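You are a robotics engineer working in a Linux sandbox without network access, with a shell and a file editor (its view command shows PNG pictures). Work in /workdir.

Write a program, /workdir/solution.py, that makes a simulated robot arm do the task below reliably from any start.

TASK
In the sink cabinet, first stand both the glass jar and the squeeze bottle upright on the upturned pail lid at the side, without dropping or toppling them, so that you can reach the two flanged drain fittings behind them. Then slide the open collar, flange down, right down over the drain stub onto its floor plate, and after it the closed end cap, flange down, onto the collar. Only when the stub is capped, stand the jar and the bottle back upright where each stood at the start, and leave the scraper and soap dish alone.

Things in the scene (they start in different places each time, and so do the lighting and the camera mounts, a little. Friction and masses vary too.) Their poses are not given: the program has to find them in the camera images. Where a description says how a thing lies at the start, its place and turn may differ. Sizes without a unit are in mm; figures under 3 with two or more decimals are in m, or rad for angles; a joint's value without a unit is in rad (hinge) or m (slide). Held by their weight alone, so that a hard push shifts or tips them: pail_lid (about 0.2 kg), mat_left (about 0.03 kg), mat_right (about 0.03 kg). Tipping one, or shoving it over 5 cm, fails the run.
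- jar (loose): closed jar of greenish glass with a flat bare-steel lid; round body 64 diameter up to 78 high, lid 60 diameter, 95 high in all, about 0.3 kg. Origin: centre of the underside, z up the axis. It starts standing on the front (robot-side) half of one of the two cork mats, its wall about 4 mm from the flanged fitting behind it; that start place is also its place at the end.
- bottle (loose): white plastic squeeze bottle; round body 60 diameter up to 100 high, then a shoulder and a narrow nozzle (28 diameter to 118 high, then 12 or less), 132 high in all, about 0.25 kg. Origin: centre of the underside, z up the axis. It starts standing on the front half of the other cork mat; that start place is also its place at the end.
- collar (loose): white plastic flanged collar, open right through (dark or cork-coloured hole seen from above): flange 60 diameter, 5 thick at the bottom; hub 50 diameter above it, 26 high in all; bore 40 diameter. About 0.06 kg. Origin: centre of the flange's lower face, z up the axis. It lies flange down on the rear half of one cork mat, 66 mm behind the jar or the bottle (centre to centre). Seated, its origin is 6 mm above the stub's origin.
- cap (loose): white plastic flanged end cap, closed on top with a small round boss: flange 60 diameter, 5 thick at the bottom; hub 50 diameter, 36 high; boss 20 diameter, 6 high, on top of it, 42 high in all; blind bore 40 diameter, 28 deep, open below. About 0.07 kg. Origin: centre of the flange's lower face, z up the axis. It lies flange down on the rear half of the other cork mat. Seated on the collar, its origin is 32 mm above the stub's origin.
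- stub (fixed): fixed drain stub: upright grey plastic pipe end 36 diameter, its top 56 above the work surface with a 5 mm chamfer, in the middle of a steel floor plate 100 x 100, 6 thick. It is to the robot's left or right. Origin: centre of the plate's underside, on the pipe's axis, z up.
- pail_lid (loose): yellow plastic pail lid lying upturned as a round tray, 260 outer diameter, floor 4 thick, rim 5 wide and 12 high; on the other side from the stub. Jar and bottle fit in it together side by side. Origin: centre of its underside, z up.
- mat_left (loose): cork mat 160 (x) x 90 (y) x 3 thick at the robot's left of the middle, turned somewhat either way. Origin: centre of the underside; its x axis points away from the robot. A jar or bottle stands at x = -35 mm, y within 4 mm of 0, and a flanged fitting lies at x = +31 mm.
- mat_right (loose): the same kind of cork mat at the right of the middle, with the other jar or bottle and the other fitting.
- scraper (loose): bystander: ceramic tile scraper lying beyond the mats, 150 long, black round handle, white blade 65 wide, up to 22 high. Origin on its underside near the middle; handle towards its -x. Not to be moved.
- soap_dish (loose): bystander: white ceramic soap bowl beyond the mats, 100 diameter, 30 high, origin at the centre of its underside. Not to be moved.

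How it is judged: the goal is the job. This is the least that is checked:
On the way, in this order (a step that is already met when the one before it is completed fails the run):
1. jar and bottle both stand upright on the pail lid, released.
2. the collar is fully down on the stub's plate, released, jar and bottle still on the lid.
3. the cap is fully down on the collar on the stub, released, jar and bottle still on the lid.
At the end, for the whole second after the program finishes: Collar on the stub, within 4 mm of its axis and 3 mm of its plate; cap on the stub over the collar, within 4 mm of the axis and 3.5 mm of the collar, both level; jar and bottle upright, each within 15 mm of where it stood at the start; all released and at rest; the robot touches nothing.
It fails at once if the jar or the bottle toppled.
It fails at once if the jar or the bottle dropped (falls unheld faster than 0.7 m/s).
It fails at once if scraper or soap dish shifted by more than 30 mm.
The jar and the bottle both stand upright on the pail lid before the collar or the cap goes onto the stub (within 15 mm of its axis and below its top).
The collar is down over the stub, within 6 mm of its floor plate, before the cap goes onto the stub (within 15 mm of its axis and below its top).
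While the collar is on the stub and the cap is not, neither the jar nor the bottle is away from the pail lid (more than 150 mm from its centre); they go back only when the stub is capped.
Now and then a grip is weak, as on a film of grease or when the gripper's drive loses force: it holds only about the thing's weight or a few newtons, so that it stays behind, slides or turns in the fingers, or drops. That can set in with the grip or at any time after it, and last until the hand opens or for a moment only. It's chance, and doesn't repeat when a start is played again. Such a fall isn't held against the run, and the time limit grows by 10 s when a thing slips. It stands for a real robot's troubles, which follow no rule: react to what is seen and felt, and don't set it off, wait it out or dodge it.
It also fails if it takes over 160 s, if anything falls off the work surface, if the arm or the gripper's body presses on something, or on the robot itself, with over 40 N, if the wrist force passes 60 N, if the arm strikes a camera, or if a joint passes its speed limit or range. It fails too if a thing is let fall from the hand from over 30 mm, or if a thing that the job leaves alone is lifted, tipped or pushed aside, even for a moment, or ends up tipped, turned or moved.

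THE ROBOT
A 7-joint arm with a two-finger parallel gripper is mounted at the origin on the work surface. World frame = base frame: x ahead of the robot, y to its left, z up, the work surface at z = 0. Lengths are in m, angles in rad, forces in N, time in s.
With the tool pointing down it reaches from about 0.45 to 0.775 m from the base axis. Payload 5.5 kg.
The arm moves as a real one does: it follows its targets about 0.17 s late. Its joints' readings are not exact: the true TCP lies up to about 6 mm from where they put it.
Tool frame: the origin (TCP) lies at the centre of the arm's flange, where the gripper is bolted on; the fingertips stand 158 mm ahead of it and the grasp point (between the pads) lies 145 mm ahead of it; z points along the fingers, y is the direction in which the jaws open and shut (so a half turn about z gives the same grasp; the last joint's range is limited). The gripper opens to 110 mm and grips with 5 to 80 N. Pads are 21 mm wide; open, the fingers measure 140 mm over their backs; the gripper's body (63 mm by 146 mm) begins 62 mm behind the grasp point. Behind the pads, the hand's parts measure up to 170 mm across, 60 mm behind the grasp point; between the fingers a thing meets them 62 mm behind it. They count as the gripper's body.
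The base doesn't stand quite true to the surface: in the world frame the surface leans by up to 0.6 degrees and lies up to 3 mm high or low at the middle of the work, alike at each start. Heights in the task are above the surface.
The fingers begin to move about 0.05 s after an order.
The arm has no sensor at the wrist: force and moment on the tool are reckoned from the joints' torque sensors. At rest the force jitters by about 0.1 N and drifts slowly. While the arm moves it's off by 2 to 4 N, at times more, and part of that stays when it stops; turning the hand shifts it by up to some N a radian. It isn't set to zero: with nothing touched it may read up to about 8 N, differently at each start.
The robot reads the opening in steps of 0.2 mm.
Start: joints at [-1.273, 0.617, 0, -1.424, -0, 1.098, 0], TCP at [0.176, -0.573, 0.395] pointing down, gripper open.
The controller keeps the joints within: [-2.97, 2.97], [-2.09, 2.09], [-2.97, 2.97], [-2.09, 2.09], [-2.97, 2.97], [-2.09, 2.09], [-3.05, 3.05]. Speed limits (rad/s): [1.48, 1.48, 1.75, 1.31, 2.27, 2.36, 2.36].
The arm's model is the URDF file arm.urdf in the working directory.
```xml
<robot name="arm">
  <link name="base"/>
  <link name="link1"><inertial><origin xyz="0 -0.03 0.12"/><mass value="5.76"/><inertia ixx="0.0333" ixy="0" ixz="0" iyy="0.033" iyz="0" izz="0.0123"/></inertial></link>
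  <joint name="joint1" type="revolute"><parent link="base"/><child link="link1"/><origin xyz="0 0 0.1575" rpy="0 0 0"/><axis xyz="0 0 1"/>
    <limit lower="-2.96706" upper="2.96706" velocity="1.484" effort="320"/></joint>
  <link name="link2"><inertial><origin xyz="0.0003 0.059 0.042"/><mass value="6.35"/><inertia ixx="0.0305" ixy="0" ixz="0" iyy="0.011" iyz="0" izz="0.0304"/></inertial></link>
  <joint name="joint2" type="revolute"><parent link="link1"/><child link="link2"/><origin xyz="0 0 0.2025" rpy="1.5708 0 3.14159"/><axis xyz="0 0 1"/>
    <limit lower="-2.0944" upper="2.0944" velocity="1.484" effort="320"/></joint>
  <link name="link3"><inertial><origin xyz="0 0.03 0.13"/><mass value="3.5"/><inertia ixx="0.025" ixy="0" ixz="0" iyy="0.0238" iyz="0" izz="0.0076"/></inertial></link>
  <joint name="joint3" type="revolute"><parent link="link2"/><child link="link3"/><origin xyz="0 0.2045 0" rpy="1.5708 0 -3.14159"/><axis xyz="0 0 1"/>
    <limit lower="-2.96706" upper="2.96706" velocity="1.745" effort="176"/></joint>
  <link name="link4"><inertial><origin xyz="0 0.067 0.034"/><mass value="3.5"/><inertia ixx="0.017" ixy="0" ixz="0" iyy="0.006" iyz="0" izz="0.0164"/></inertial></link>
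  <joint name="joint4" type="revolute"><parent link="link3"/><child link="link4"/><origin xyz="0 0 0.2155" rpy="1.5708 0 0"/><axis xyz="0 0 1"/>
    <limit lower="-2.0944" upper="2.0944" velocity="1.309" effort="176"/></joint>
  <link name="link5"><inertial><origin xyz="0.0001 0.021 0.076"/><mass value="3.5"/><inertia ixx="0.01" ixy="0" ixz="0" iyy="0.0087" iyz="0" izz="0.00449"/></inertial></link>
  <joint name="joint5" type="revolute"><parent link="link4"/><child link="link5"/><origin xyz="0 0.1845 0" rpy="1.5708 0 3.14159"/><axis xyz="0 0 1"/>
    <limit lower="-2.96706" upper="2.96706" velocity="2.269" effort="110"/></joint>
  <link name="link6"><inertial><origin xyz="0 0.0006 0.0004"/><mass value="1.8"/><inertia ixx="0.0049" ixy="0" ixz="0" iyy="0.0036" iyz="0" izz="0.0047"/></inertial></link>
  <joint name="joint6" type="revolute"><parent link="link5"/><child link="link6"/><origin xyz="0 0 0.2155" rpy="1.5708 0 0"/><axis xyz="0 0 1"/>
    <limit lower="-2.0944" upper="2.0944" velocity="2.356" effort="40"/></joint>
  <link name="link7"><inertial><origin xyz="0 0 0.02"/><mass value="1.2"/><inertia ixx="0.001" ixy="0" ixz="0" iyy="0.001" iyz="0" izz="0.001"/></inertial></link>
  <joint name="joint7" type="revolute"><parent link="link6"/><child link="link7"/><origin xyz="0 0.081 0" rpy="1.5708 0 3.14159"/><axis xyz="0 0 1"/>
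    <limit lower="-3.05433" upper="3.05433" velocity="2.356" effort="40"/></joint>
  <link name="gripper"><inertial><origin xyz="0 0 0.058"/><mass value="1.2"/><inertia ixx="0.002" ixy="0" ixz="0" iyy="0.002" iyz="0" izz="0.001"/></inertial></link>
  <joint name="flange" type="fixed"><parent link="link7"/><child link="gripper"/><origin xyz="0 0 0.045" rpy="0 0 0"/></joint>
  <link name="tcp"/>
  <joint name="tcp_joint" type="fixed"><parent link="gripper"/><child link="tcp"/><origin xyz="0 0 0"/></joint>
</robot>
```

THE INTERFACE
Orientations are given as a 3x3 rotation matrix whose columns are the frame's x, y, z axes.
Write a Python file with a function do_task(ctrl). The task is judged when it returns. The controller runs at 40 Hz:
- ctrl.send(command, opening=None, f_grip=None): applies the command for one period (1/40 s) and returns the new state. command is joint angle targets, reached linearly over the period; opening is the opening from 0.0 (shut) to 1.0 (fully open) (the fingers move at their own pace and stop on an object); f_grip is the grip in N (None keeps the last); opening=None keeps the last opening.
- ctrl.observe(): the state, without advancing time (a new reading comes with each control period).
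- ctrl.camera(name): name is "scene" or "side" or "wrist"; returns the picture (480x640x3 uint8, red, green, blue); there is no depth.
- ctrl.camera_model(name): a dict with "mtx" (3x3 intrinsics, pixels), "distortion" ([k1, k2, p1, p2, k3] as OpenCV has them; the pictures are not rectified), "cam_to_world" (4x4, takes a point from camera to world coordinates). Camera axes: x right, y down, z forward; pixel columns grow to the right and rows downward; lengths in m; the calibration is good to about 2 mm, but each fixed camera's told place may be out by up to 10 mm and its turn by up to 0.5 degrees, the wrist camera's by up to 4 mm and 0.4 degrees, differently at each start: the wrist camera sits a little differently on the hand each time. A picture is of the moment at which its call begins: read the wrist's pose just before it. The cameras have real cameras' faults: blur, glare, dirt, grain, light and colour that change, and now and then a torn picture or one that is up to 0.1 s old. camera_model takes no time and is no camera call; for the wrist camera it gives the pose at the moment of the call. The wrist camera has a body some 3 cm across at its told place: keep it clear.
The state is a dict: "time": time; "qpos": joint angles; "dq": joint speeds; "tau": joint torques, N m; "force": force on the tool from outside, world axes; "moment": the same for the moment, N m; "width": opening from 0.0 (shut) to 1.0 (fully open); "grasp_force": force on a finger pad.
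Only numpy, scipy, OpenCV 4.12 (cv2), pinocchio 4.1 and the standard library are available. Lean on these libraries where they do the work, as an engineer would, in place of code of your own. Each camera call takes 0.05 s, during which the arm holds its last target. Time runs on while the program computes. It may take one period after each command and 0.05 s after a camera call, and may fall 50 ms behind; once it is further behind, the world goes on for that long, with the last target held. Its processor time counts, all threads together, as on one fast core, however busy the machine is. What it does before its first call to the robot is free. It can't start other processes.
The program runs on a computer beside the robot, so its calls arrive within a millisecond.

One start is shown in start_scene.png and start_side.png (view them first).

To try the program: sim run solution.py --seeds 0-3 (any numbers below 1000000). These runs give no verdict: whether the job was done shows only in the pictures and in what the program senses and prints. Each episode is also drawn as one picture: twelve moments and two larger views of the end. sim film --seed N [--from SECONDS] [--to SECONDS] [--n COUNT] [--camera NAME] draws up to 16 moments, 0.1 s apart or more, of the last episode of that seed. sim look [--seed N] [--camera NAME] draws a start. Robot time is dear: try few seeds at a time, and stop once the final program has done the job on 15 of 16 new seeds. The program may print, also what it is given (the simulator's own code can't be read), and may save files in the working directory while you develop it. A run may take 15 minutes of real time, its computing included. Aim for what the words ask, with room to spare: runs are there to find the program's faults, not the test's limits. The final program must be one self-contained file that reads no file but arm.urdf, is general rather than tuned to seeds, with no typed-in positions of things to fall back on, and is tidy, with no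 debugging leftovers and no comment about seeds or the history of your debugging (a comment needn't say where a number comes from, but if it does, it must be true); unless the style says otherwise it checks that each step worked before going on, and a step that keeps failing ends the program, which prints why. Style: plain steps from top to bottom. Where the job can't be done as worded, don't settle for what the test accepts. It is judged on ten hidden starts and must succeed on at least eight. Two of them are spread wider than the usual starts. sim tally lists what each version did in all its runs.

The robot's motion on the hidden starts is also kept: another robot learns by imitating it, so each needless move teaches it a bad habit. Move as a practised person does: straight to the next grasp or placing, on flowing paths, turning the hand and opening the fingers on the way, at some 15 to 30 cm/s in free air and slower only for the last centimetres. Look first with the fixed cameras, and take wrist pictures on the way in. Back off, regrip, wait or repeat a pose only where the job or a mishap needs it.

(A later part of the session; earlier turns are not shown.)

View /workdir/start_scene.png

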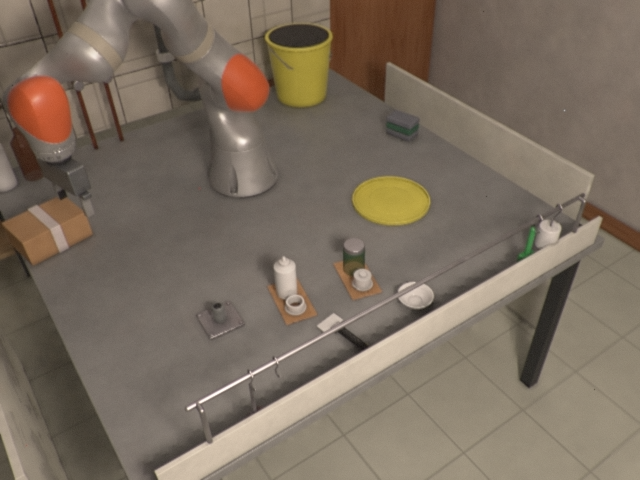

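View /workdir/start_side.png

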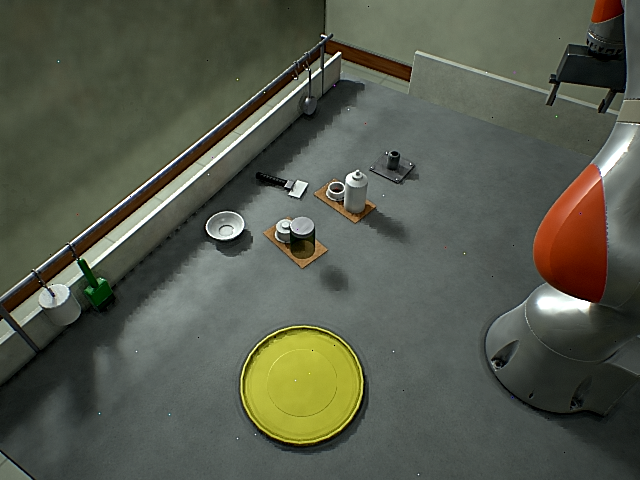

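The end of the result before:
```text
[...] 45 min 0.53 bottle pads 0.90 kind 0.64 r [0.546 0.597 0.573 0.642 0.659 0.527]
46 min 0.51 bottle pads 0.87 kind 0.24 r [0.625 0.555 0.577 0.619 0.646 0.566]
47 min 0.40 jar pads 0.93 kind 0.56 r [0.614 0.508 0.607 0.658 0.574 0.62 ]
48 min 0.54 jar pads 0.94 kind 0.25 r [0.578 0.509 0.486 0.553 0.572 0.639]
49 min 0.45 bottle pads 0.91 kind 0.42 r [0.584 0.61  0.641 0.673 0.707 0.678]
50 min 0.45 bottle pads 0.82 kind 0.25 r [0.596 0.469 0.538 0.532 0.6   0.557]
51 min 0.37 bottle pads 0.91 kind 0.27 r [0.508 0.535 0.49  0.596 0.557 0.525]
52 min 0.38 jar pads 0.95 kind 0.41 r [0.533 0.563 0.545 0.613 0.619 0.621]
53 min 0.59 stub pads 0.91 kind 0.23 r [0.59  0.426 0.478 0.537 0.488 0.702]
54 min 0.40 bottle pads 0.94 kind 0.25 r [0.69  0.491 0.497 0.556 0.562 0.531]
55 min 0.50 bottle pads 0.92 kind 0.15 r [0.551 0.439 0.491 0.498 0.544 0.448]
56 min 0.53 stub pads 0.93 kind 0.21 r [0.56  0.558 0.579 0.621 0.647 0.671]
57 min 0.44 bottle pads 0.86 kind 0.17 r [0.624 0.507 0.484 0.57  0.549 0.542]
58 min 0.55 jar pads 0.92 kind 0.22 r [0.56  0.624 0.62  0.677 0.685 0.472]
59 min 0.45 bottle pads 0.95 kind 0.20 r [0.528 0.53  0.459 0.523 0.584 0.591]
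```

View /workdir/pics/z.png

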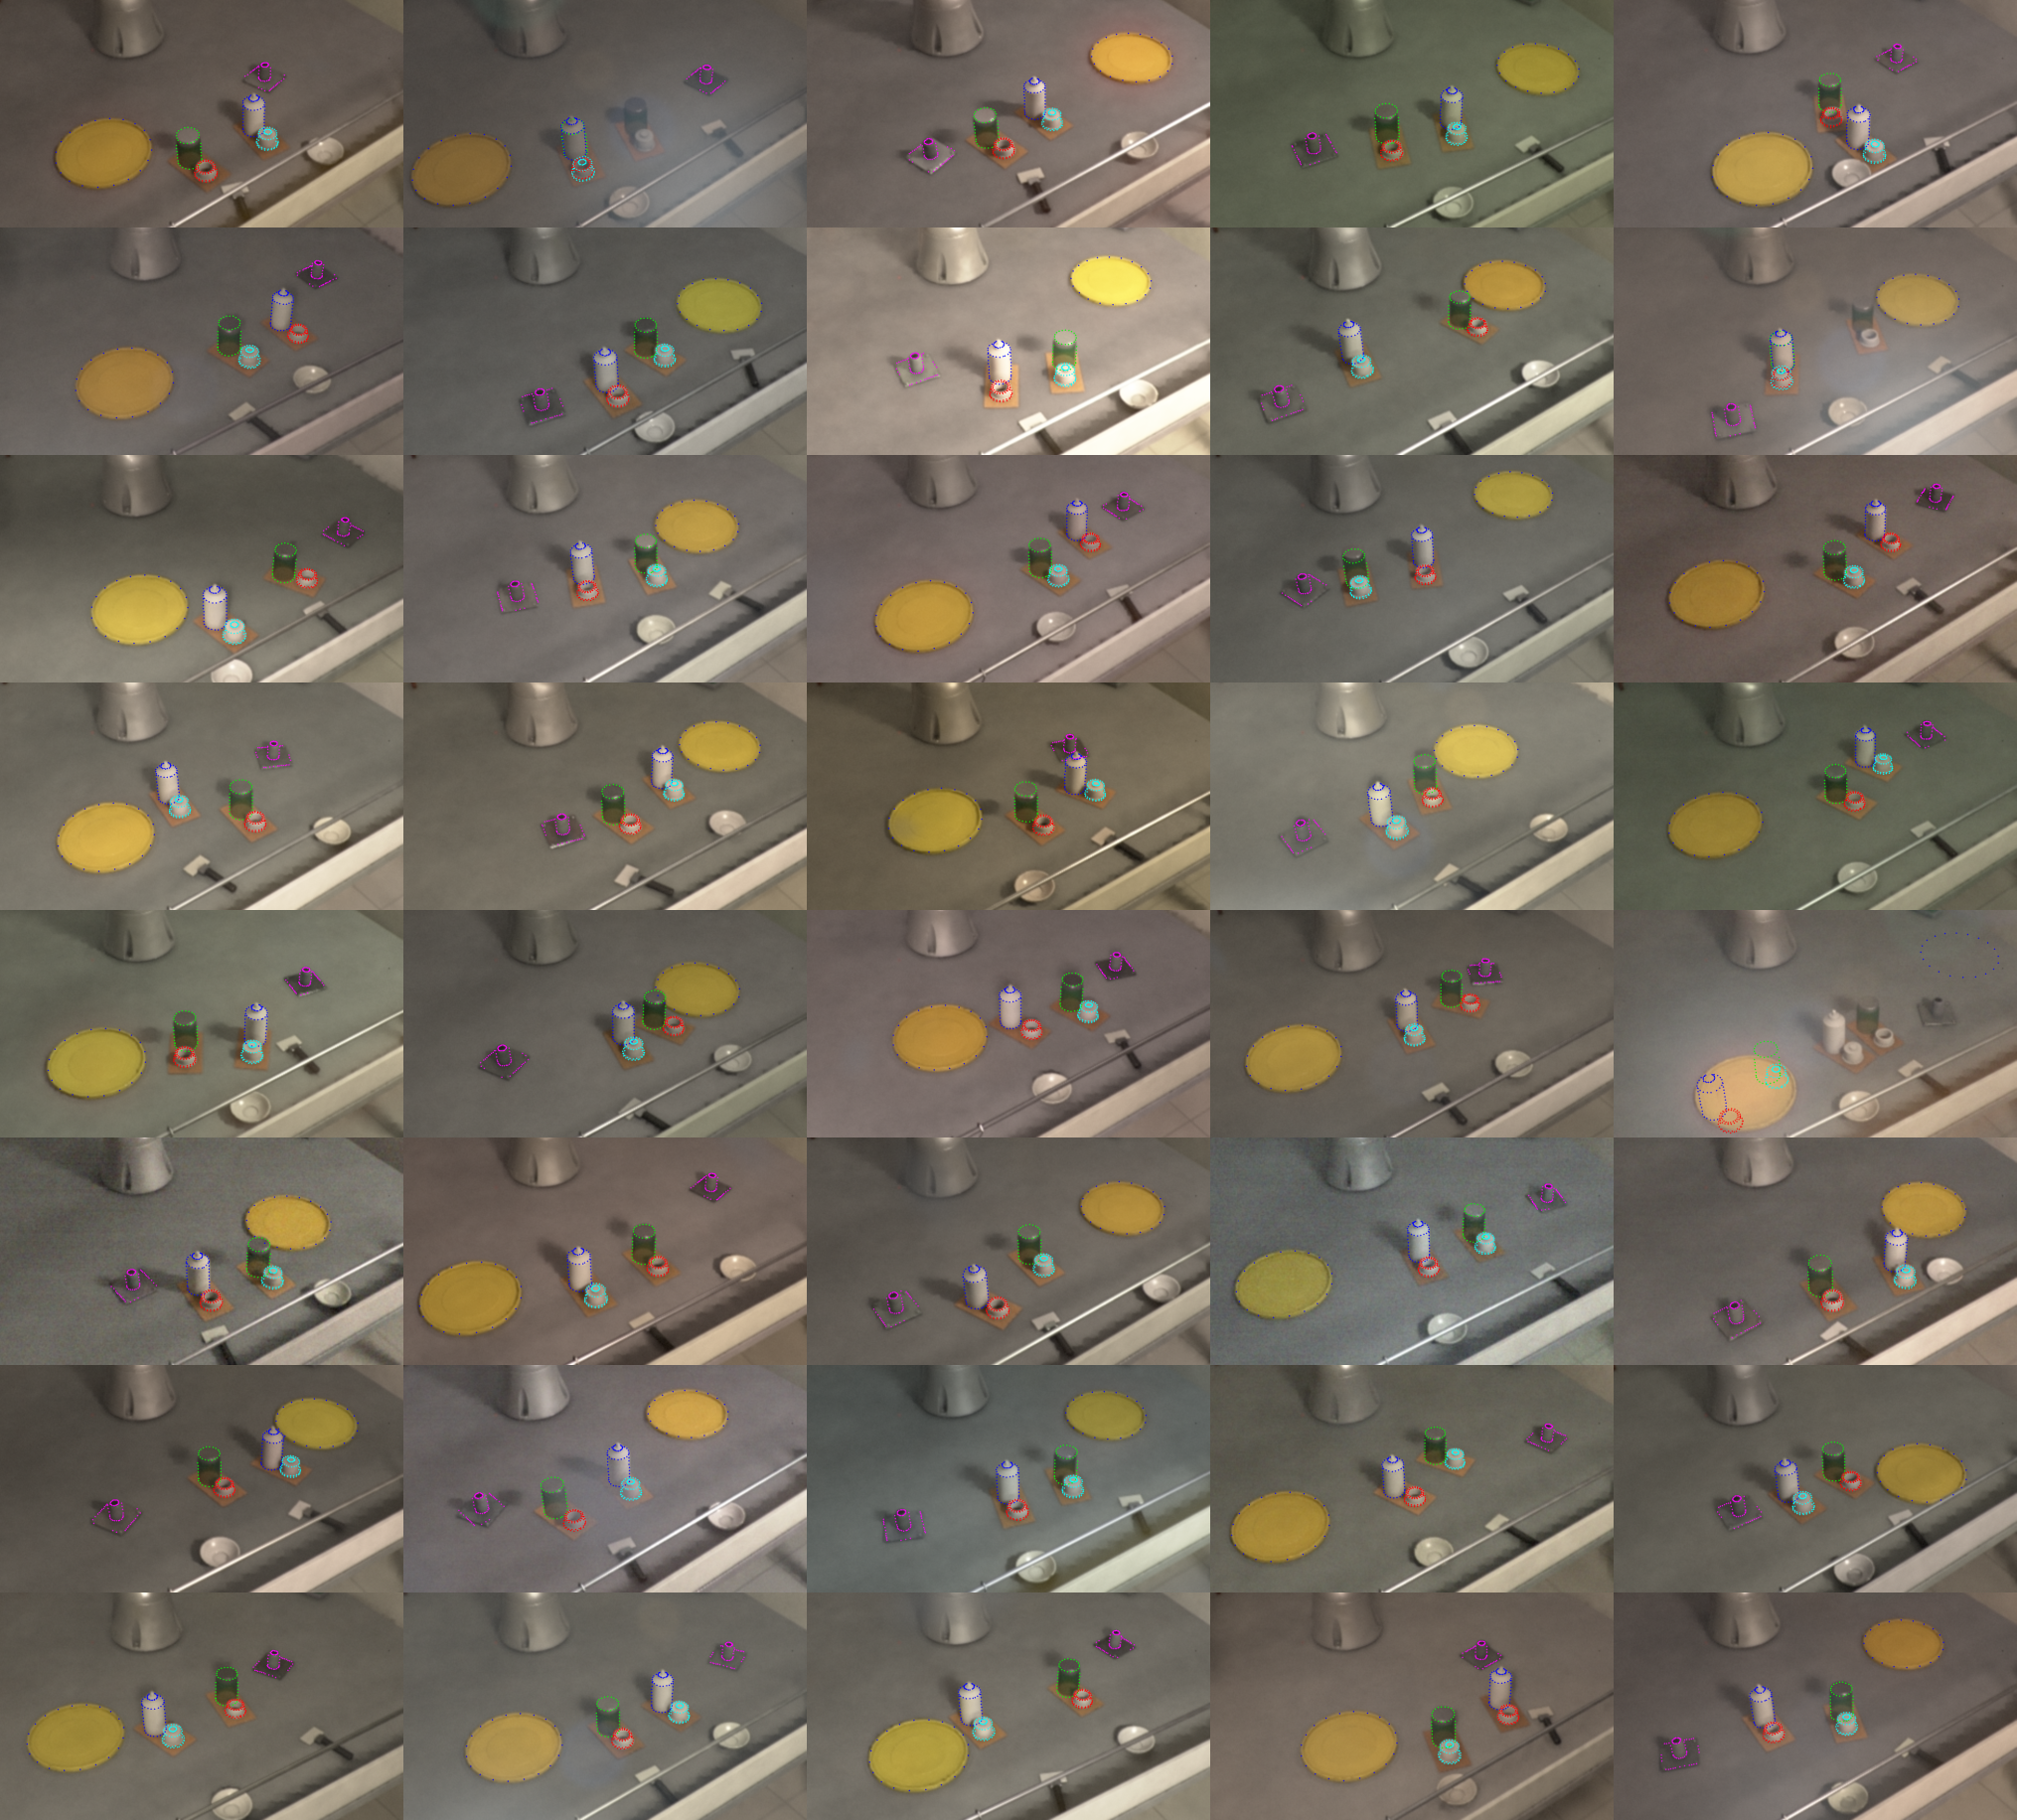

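```bash
cd /workdir; sim film --seed 19 --from 17 --to 32 --n 16 --camera wrist; sim film --seed 19 --from 32 --to 39.3 --n 16 --camera wrist
```

View /workdir/pics/part_3_19.png

View /workdir/pics/part_4_19.png

```text
picture: /workdir/pics/part_3_19.png
picture: /workdir/pics/part_4_19.png
```

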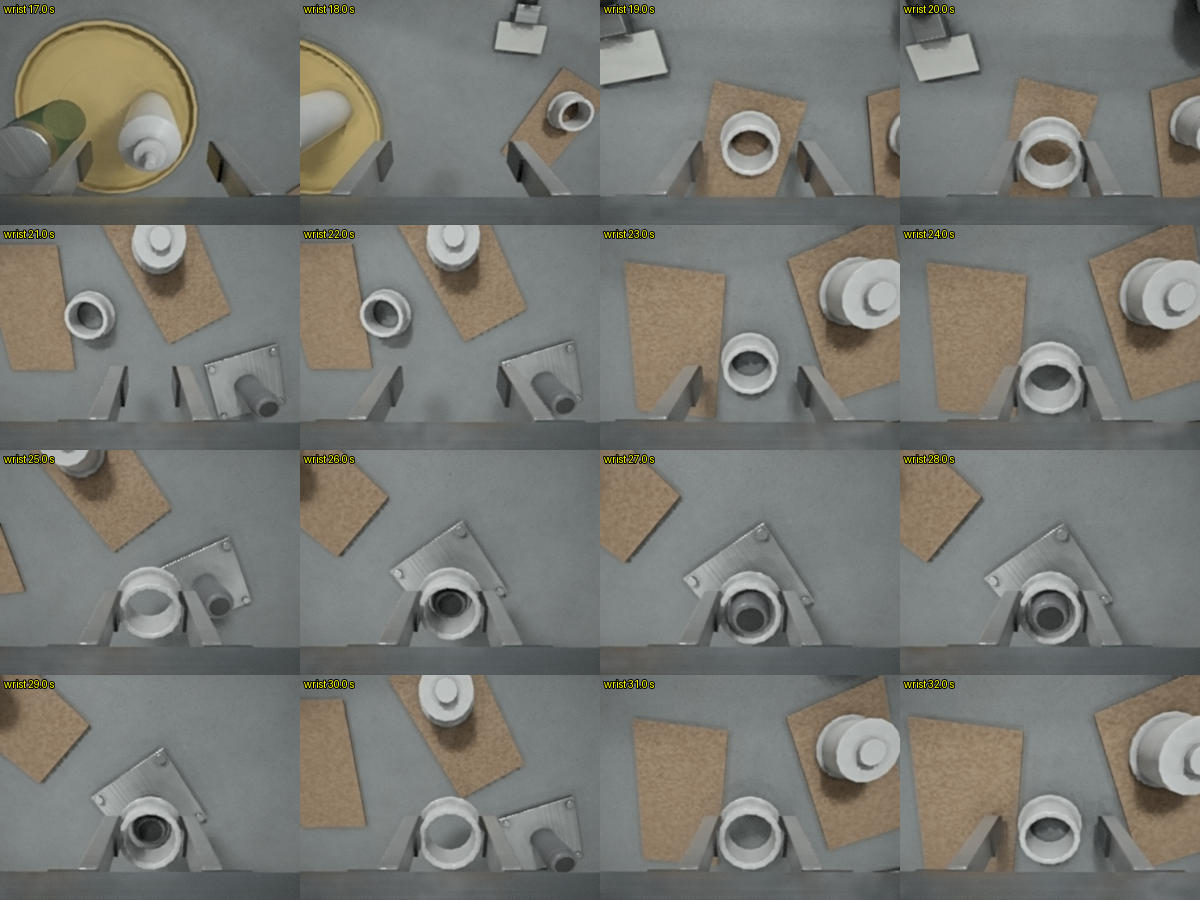

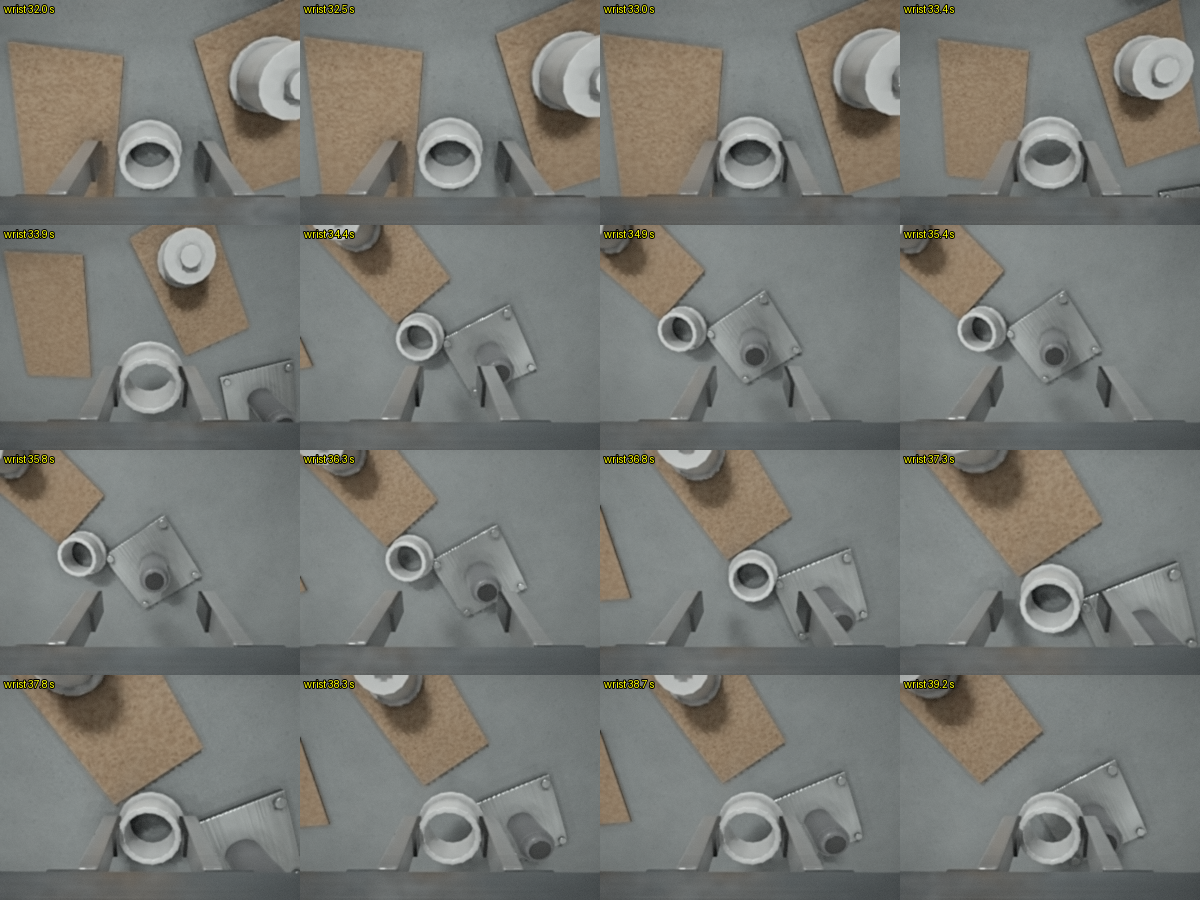

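```bash
cd /workdir; sim film --seed 19 --from 37.6 --to 39.23 --n 16 --camera wrist; sim film --seed 19 --from 37.6 --to 39.23 --n 12 --camera scene
```

View /workdir/pics/part_5_19.png

```text
picture: /workdir/pics/part_5_19.png
picture: /workdir/pics/part_6_19.png
```

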